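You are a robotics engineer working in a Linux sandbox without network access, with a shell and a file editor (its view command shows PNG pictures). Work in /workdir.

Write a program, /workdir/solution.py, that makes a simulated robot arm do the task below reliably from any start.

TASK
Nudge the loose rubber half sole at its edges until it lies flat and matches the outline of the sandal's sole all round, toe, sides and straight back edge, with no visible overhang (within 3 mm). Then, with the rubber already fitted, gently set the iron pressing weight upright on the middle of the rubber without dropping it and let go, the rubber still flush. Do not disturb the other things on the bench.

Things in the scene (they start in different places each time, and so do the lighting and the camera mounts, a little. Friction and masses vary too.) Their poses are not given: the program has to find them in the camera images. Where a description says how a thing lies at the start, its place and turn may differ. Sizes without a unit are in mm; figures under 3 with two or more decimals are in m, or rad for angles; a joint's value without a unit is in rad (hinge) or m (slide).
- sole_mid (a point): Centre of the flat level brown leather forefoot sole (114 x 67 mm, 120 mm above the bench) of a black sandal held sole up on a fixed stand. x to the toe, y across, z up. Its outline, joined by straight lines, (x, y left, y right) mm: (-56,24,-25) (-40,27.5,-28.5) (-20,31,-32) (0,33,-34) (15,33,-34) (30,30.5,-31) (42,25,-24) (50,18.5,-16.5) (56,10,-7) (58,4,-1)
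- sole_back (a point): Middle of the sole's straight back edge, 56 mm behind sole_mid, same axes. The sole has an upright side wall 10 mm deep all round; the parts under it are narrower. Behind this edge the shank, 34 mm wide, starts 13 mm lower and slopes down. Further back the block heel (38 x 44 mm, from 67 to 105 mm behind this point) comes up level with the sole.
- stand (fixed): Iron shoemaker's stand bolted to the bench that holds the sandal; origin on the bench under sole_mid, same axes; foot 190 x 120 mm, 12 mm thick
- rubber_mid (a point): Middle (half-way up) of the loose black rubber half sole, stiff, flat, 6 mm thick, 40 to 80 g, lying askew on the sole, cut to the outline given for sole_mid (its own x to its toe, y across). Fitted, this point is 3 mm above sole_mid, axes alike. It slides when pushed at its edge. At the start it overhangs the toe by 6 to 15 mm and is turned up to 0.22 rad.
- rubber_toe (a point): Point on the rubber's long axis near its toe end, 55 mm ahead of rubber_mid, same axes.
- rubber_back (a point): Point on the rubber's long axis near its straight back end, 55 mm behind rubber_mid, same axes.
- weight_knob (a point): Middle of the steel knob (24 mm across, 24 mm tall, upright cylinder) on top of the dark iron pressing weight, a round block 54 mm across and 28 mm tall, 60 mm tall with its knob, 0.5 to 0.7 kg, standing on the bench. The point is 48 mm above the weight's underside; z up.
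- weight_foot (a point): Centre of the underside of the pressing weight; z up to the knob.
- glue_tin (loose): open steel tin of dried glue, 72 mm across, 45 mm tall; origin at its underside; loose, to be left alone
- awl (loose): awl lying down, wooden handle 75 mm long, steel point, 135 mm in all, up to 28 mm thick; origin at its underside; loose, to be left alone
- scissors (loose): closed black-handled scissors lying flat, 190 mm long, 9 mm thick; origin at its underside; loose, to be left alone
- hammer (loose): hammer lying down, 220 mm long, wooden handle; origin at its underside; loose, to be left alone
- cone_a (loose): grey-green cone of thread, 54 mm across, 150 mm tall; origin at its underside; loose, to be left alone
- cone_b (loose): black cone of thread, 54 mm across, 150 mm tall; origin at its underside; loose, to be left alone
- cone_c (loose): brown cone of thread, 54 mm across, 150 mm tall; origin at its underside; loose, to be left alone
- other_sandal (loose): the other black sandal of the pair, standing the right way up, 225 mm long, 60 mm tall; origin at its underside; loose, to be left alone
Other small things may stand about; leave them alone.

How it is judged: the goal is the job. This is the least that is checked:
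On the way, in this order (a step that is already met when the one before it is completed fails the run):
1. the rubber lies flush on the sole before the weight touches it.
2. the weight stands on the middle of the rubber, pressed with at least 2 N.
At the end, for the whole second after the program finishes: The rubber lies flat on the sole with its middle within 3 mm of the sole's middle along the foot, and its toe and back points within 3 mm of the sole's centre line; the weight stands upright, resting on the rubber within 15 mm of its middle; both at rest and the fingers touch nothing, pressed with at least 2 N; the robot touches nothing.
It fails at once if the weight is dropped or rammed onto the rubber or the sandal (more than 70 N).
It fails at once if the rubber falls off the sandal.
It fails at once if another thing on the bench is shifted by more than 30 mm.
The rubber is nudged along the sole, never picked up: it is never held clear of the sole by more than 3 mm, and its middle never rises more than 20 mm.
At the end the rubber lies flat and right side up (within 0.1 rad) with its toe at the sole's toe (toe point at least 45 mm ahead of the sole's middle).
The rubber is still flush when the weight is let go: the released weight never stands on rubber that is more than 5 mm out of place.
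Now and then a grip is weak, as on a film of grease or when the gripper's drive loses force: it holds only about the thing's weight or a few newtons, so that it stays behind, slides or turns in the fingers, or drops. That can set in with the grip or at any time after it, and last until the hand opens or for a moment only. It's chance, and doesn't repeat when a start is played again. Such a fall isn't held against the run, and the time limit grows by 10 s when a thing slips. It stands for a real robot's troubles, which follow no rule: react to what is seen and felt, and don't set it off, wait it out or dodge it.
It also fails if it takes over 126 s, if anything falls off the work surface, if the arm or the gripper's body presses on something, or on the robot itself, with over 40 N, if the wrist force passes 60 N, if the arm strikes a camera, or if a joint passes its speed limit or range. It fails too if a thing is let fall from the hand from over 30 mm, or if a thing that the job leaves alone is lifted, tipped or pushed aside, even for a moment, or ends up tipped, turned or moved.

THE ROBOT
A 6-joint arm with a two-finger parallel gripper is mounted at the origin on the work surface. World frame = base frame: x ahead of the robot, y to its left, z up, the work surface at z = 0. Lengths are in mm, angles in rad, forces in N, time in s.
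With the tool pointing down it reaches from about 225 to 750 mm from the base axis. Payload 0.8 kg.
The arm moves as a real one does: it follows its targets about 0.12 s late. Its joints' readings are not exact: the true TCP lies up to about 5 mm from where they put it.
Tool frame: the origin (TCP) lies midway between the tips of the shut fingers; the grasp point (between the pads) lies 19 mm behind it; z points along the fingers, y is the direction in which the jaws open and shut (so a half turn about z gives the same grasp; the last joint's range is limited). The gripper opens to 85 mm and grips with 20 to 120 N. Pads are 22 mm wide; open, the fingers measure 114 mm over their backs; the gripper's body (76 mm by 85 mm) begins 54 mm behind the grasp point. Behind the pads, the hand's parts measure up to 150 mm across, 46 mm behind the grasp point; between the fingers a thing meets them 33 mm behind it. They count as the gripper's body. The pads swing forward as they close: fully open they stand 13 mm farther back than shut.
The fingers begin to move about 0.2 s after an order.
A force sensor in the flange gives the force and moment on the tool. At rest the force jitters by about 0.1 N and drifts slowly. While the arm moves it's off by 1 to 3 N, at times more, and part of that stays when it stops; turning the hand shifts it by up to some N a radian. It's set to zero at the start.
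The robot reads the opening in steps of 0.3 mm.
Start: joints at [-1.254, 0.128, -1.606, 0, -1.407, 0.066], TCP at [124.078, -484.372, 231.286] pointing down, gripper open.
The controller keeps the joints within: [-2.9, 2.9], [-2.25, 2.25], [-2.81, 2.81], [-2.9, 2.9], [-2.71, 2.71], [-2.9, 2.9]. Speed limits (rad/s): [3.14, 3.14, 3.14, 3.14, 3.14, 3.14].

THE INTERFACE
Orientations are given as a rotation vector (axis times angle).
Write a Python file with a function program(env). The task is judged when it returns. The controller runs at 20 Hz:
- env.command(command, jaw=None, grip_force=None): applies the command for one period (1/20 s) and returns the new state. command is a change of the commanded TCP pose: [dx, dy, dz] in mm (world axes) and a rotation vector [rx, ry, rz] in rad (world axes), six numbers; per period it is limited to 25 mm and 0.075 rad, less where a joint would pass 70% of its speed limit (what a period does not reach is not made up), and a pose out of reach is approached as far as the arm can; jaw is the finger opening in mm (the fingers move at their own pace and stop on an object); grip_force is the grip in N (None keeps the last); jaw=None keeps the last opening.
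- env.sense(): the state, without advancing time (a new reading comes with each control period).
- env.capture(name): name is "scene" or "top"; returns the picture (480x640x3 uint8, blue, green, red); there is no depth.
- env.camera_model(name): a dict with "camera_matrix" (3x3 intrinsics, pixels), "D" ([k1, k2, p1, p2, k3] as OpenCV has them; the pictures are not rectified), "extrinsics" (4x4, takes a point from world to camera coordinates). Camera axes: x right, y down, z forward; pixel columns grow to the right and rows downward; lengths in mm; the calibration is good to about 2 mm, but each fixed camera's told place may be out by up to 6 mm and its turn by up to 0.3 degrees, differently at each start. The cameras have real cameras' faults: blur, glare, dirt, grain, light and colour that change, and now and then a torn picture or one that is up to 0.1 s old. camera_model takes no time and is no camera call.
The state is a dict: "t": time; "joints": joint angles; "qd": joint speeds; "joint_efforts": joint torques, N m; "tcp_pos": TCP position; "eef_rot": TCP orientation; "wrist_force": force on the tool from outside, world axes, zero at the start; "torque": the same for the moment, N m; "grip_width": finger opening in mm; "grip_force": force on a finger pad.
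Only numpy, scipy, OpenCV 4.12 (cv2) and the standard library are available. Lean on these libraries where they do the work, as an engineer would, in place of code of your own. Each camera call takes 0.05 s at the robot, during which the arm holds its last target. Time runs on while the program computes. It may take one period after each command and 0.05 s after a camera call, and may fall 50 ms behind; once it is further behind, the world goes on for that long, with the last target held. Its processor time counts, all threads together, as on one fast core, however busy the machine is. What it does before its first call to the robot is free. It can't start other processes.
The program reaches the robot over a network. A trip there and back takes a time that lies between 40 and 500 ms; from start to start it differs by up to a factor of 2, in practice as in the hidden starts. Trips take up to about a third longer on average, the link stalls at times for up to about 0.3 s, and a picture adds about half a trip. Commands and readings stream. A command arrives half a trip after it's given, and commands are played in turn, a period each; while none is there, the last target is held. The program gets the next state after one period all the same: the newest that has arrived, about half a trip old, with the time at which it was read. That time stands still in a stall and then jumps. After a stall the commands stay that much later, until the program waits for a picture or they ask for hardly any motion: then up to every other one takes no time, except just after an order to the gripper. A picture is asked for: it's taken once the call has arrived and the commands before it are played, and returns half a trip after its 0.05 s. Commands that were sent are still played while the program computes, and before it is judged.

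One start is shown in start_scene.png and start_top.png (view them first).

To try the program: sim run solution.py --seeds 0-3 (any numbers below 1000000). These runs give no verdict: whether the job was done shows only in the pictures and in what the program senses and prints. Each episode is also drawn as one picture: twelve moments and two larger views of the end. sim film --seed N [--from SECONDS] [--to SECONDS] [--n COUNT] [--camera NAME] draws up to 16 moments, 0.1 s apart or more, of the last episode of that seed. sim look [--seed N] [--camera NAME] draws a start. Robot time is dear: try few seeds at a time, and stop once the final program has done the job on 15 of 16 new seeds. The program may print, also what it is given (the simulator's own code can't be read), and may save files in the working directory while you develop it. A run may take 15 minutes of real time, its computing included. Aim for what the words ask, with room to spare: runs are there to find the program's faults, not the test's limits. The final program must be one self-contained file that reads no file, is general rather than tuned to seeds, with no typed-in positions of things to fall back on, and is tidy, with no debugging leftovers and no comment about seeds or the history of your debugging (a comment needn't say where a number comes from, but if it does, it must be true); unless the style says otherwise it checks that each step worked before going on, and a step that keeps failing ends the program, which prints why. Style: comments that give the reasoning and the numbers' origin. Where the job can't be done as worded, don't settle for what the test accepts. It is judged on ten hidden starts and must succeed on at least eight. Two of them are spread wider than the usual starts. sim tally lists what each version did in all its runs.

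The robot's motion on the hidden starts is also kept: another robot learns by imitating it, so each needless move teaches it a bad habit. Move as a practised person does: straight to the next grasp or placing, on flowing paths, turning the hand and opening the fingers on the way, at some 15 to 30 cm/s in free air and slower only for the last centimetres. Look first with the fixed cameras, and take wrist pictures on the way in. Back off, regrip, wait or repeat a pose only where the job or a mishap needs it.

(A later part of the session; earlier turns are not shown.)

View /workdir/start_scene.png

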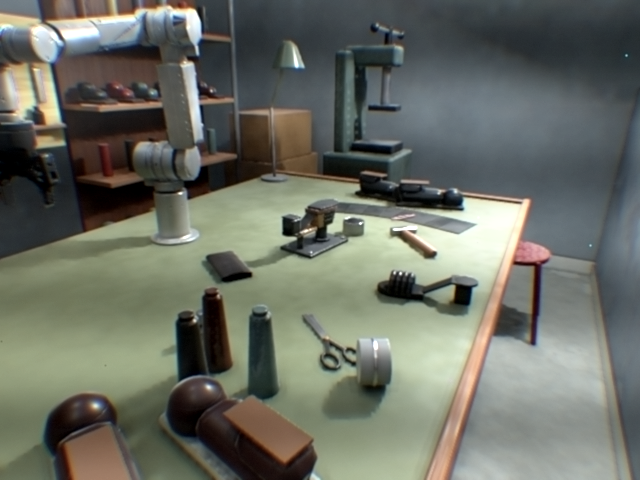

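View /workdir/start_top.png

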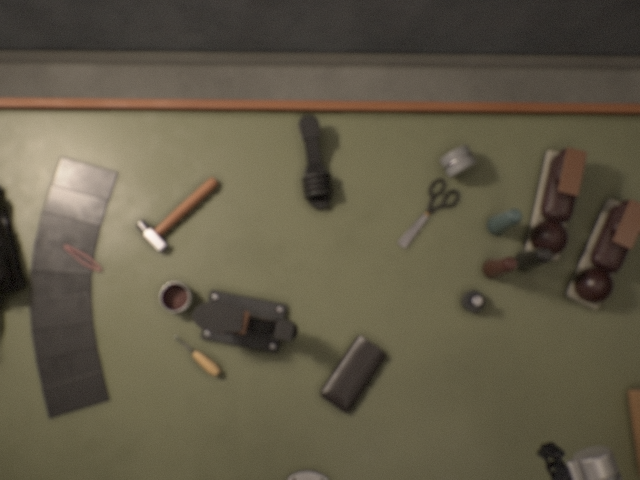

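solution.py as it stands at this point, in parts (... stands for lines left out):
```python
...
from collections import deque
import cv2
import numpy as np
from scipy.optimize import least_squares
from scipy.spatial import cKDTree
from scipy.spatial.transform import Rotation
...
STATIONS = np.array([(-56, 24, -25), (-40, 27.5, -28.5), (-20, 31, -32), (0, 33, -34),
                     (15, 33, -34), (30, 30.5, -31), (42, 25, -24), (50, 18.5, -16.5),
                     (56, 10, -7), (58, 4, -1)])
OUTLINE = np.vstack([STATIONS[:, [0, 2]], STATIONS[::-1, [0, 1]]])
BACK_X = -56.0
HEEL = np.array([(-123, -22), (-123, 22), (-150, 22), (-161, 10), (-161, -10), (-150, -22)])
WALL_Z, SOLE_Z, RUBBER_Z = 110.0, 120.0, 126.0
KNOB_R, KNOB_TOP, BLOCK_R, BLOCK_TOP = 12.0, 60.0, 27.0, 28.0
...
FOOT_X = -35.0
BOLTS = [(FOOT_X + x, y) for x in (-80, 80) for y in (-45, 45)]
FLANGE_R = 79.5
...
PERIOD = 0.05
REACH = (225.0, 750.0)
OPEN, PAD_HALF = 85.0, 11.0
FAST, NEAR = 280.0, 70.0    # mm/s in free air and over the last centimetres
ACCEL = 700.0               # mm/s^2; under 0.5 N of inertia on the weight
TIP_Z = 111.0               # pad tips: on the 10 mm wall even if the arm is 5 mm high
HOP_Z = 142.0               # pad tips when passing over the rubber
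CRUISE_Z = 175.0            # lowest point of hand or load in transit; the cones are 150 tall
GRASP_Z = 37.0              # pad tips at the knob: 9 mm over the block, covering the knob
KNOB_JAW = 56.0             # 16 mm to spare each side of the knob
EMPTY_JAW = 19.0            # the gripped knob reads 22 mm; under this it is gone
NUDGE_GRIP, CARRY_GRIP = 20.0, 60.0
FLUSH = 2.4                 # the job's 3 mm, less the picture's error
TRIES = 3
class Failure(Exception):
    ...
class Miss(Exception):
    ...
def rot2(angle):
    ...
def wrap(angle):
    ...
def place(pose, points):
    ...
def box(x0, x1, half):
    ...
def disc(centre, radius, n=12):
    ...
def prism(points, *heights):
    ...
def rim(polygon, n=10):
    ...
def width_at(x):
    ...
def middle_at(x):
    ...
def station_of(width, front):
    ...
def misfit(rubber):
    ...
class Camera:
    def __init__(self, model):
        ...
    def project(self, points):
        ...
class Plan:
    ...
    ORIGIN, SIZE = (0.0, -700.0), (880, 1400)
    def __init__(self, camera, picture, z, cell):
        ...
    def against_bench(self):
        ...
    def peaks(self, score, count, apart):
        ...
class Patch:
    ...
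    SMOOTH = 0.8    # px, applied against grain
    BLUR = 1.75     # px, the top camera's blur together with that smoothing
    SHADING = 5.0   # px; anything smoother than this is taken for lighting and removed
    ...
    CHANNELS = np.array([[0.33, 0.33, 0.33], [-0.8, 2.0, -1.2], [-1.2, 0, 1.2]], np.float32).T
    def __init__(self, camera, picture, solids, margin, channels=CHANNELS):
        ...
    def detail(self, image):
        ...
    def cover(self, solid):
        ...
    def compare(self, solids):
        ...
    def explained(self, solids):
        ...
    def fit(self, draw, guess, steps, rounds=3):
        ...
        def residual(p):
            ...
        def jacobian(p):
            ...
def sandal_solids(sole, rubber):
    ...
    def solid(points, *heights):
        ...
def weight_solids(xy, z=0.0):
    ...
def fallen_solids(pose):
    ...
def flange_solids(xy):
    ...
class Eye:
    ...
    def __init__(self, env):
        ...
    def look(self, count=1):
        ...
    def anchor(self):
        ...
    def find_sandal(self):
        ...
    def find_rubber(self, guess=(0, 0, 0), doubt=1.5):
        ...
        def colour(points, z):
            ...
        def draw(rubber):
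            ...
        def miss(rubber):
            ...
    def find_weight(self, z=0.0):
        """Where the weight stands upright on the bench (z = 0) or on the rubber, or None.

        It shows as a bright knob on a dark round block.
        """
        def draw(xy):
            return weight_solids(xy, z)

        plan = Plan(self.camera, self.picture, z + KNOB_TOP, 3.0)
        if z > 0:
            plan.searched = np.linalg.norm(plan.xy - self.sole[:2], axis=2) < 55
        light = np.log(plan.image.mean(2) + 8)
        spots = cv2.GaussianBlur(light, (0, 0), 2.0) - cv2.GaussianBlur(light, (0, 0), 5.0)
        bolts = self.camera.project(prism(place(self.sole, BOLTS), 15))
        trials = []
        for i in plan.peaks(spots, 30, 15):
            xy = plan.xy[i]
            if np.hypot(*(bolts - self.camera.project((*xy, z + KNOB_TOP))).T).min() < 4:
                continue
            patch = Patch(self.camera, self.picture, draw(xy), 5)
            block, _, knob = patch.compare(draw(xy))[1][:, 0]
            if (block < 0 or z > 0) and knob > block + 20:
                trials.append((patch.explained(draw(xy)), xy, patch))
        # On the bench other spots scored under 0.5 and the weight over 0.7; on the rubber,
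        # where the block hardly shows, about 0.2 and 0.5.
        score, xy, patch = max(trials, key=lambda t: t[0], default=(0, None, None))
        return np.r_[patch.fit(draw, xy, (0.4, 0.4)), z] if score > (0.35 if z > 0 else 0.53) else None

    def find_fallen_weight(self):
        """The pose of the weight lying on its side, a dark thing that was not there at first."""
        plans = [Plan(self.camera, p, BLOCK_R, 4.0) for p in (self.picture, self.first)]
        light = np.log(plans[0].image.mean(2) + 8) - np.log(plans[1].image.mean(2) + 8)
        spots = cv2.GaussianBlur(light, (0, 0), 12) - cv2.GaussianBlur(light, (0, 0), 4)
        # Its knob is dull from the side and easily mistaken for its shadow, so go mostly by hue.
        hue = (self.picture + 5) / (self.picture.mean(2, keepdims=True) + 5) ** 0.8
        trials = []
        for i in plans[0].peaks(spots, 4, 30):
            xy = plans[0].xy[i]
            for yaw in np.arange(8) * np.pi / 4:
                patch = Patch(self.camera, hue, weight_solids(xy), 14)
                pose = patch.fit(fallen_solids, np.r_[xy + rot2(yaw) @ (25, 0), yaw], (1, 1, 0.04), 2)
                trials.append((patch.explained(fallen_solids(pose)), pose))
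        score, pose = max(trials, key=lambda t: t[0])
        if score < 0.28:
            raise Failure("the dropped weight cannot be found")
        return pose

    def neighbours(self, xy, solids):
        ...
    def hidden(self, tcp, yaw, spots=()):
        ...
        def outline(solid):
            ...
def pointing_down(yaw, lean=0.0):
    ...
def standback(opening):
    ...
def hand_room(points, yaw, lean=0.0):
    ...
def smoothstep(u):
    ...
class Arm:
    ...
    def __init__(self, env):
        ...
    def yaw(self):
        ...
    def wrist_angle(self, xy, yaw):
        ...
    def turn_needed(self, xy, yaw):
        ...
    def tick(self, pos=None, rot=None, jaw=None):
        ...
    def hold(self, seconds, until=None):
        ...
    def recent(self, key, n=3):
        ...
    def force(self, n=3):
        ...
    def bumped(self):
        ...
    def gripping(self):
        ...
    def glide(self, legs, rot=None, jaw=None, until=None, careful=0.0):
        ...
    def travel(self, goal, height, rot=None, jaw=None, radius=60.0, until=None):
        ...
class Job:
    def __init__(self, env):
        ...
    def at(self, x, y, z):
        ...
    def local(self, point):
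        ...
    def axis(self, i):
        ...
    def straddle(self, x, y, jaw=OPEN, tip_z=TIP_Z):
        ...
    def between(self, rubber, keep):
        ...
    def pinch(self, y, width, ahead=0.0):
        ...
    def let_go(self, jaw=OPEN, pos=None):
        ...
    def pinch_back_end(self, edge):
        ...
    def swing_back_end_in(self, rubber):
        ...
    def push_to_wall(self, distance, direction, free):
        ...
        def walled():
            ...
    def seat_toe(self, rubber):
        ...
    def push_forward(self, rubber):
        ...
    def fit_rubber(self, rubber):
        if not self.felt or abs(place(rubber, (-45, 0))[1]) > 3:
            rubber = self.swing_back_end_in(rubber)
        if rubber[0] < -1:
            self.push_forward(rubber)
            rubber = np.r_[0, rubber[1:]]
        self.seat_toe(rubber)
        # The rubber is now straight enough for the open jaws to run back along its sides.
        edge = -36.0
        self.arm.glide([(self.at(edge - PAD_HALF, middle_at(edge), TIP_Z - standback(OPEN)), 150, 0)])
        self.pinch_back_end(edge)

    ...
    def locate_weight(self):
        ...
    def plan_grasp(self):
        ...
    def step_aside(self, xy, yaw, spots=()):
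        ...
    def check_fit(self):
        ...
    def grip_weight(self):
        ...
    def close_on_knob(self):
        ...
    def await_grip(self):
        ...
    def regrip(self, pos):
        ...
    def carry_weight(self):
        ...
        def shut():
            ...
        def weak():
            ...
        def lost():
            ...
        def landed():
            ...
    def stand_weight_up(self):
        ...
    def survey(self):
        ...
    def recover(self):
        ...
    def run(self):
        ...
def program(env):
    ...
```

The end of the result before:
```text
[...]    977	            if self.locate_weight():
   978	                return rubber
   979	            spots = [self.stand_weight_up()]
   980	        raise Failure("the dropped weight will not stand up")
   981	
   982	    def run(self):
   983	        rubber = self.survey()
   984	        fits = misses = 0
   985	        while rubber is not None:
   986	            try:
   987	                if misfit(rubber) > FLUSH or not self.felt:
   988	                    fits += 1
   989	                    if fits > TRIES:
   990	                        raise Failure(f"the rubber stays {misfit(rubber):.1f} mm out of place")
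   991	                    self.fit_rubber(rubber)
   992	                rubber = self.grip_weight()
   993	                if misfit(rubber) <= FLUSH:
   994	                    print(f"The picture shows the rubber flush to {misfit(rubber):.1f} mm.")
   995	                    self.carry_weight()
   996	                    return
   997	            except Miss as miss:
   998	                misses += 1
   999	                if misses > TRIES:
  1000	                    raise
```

```bash
cd /workdir && sed -n 1000,1030p solution.py; awk 'length>101{print FILENAME": "FNR": "length}' solution.py; python3 - <<'E'
p='/workdir/solution.py'
s=open(p).read()
s=s.replace("""        return np.r_[patch.fit(draw, xy, (0.4, 0.4)), z] if score > (0.35 if z > 0 else 0.53) else None
""","""        if score <= (0.35 if z > 0 else 0.53):
            return None
        return np.r_[patch.fit(draw, xy, (0.4, 0.4)), z]
""")
s=s.replace("""                pose = patch.fit(fallen_solids, np.r_[xy + rot2(yaw) @ (25, 0), yaw], (1, 1, 0.04), 2)
""","""                guess = np.r_[xy + rot2(yaw) @ (25, 0), yaw]
                pose = patch.fit(fallen_solids, guess, (1, 1, 0.04), 2)
""")
s=s.replace("""        self.arm.glide([(self.at(edge - PAD_HALF, middle_at(edge), TIP_Z - standback(OPEN)), 150, 0)])
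""","""        back = self.at(edge - PAD_HALF, middle_at(edge), TIP_Z - standback(OPEN))
        self.arm.glide([(back, 150, 0)])
""")
open(p,'w').write(s)
E
python3 -m py_compile solution.py && time sim run solution.py --seeds 100-103
```

```text
                    raise
                print(f"Trying again: {miss}.")
                rubber = self.recover()


def program(env):
    try:
        Job(env).run()
        print("Done: the weight stands on the rubber.")
    except (Failure, Miss) as failure:
        print(f"Stopped: {failure}.")
solution.py: 417: 103
solution.py: 431: 102
solution.py: 778: 102
seed 100: ran (25.42 s, 1.25 s of it while the program computed)
  peaks (forces smoothed over 0.04 s; joint_speed as a share of its limit): {'wrist_N': 13.7, 'joint_speed': 0.29}
  printed:
    The picture shows the rubber flush to 0.7 mm.
    Done: the weight stands on the rubber.
seed 101: ran (26.4 s, 1.21 s of it while the program computed)
  peaks (forces smoothed over 0.04 s; joint_speed as a share of its limit): {'wrist_N': 22.81, 'joint_speed': 0.36}
  printed:
    The picture shows the rubber flush to 0.6 mm.
    Done: the weight stands on the rubber.
seed 102: ran (25.0 s, 1.05 s of it while the program computed)
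  peaks (forces smoothed over 0.04 s; joint_speed as a share of its limit): {'wrist_N': 24.53, 'joint_speed': 0.33}
  printed:
    The picture shows the rubber flush to 0.5 mm.
    Done: the weight stands on the rubber.
seed 103: ran (25.77 s, 1.2 s of it while the program computed)
  peaks (forces smoothed over 0.04 s; joint_speed as a share of its limit): {'wrist_N': 27.26, 'joint_speed': 0.31}
  printed:
    The picture shows the rubber flush to 1.1 mm.
    Done: the weight stands on the rubber.
seed 100 drawn, picture: /workdir/pics/film_52_100.png
seed 101 drawn, picture: /workdir/pics/film_52_101.png
seed 102 drawn, picture: /workdir/pics/film_52_102.png
seed 103 drawn, picture: /workdir/pics/film_52_103.png
4 run

real	0m51.116s
user	0m0.016s
sys	0m0.020s
```

View /workdir/pics/film_52_100.png

View /workdir/pics/film_52_103.png

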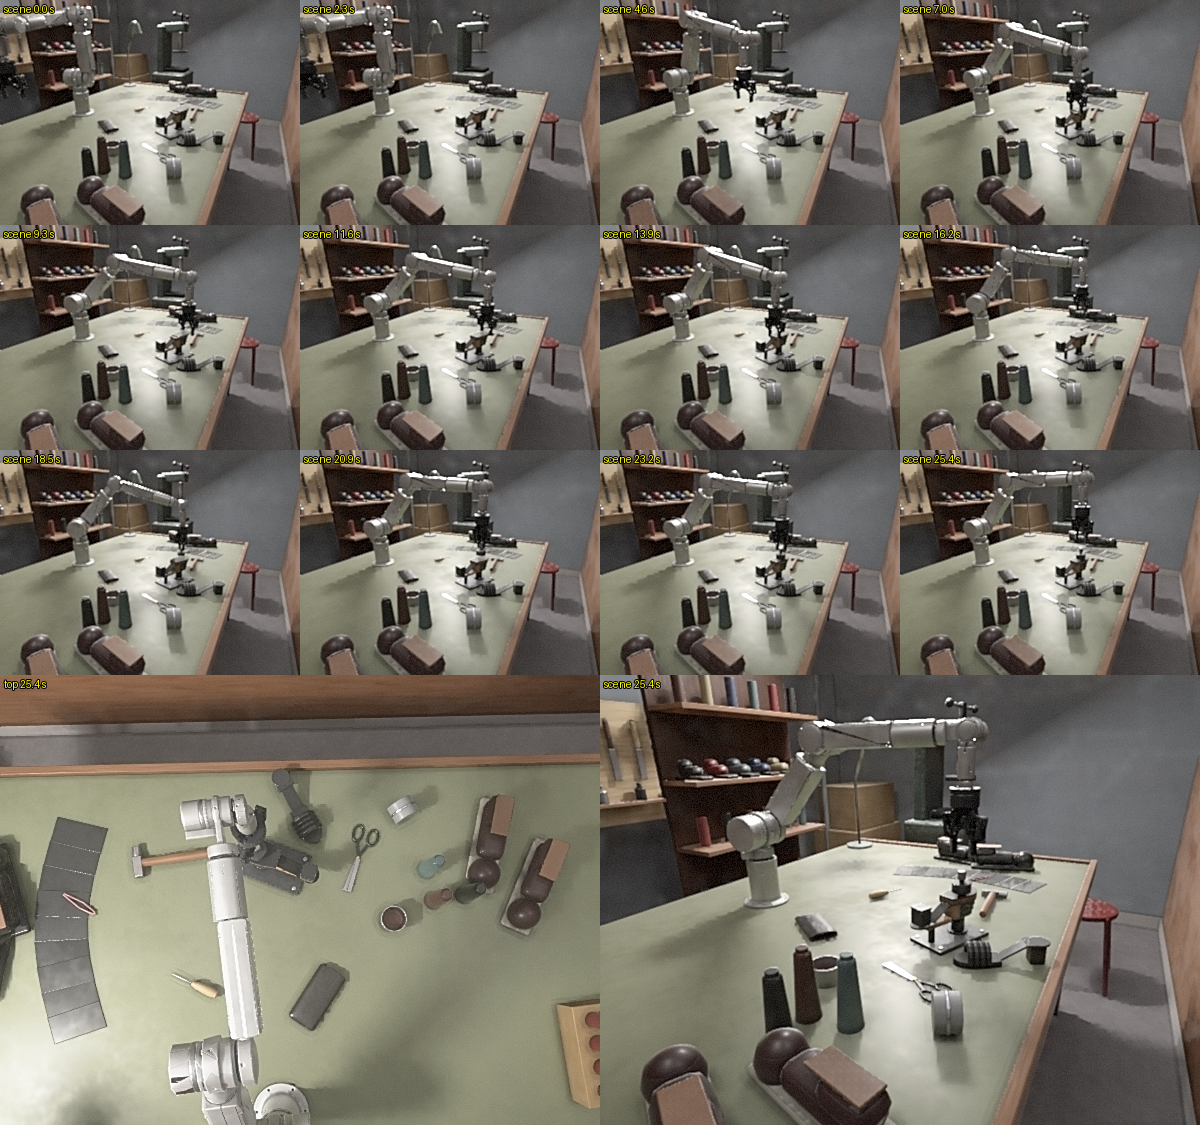

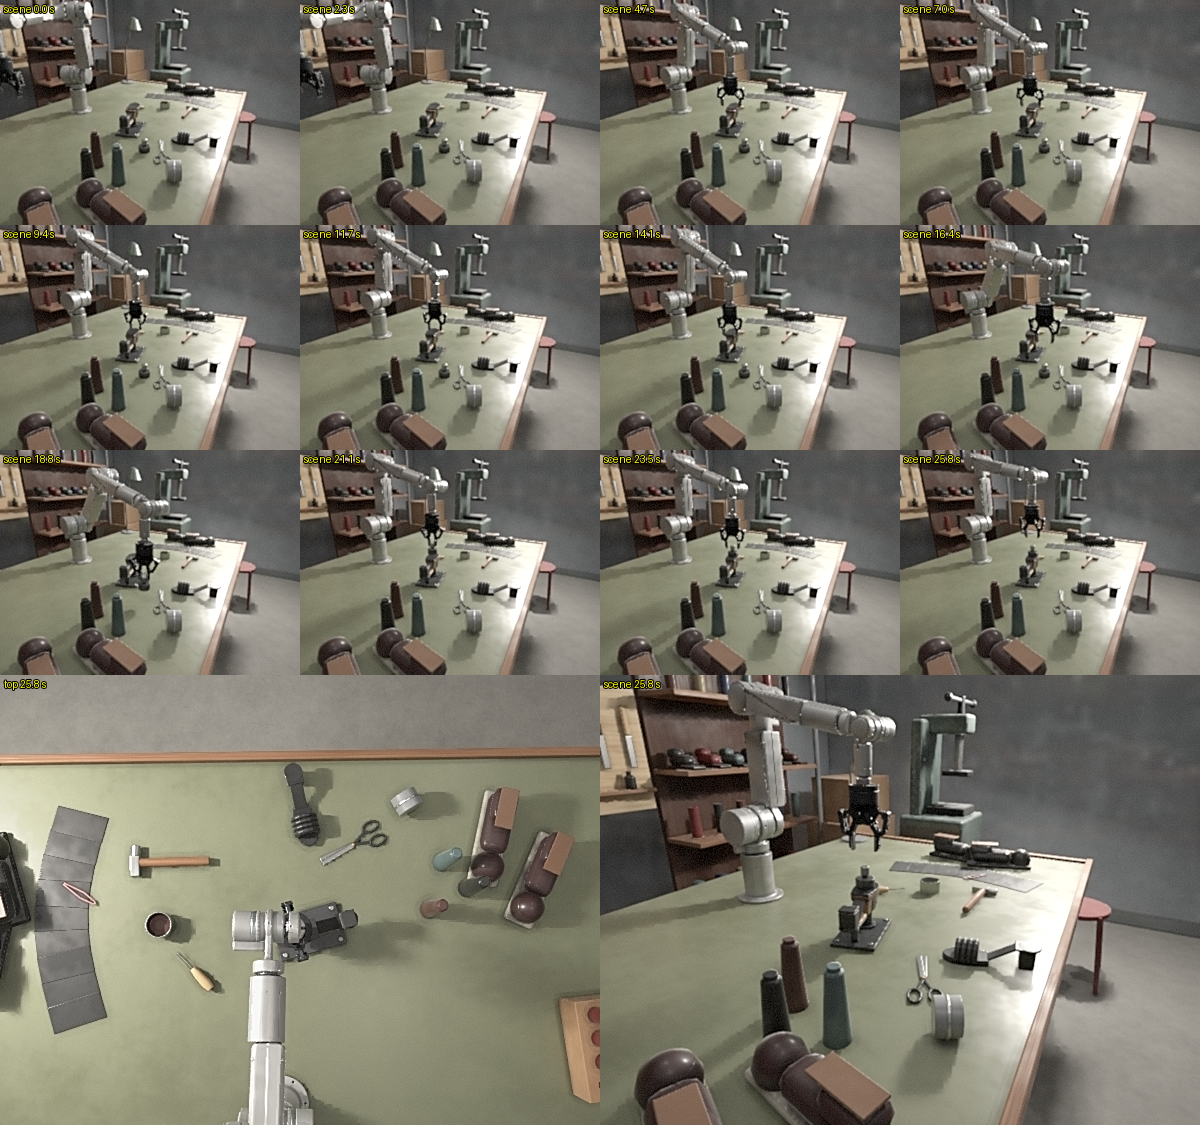

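```bash
cd /workdir && sim run solution.py --seeds 104-109
```

```text
seed 104: ran (25.07 s, 1.08 s of it while the program computed)
  peaks (forces smoothed over 0.04 s; joint_speed as a share of its limit): {'wrist_N': 15.71, 'joint_speed': 0.25}
  printed:
    The picture shows the rubber flush to 0.7 mm.
    Done: the weight stands on the rubber.
seed 105: ran (24.46 s, 1.23 s of it while the program computed)
  peaks (forces smoothed over 0.04 s; joint_speed as a share of its limit): {'wrist_N': 23.12, 'joint_speed': 0.34}
  printed:
    The picture shows the rubber flush to 0.4 mm.
    Done: the weight stands on the rubber.
seed 106: ran (25.13 s, 1.08 s of it while the program computed)
  peaks (forces smoothed over 0.04 s; joint_speed as a share of its limit): {'wrist_N': 17.14, 'joint_speed': 0.25}
  printed:
    The picture shows the rubber flush to 0.5 mm.
    Done: the weight stands on the rubber.
seed 107: ran (25.99 s, 1.12 s of it while the program computed)
  peaks (forces smoothed over 0.04 s; joint_speed as a share of its limit): {'wrist_N': 20.93, 'joint_speed': 0.31}
  printed:
    The picture shows the rubber flush to 0.7 mm.
    Done: the weight stands on the rubber.
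seed 108: ran (25.47 s, 1.12 s of it while the program computed)
  peaks (forces smoothed over 0.04 s; joint_speed as a share of its limit): {'wrist_N': 20.34, 'joint_speed': 0.3}
  printed:
    The picture shows the rubber flush to 0.8 mm.
    Done: the weight stands on the rubber.
seed 109: ran (25.46 s, 1.18 s of it while the program computed)
  peaks (forces smoothed over 0.04 s; joint_speed as a share of its limit): {'wrist_N': 15.64, 'joint_speed': 0.37}
  printed:
    The picture shows the rubber flush to 0.7 mm.
    Done: the weight stands on the rubber.
seed 104 drawn, picture: /workdir/pics/film_58_104.png
seed 105 drawn, picture: /workdir/pics/film_58_105.png
seed 106 drawn, picture: /workdir/pics/film_58_106.png
seed 107 drawn, picture: /workdir/pics/film_58_107.png
seed 108 drawn, picture: /workdir/pics/film_58_108.png
seed 109 drawn, picture: /workdir/pics/film_58_109.png
6 run
```

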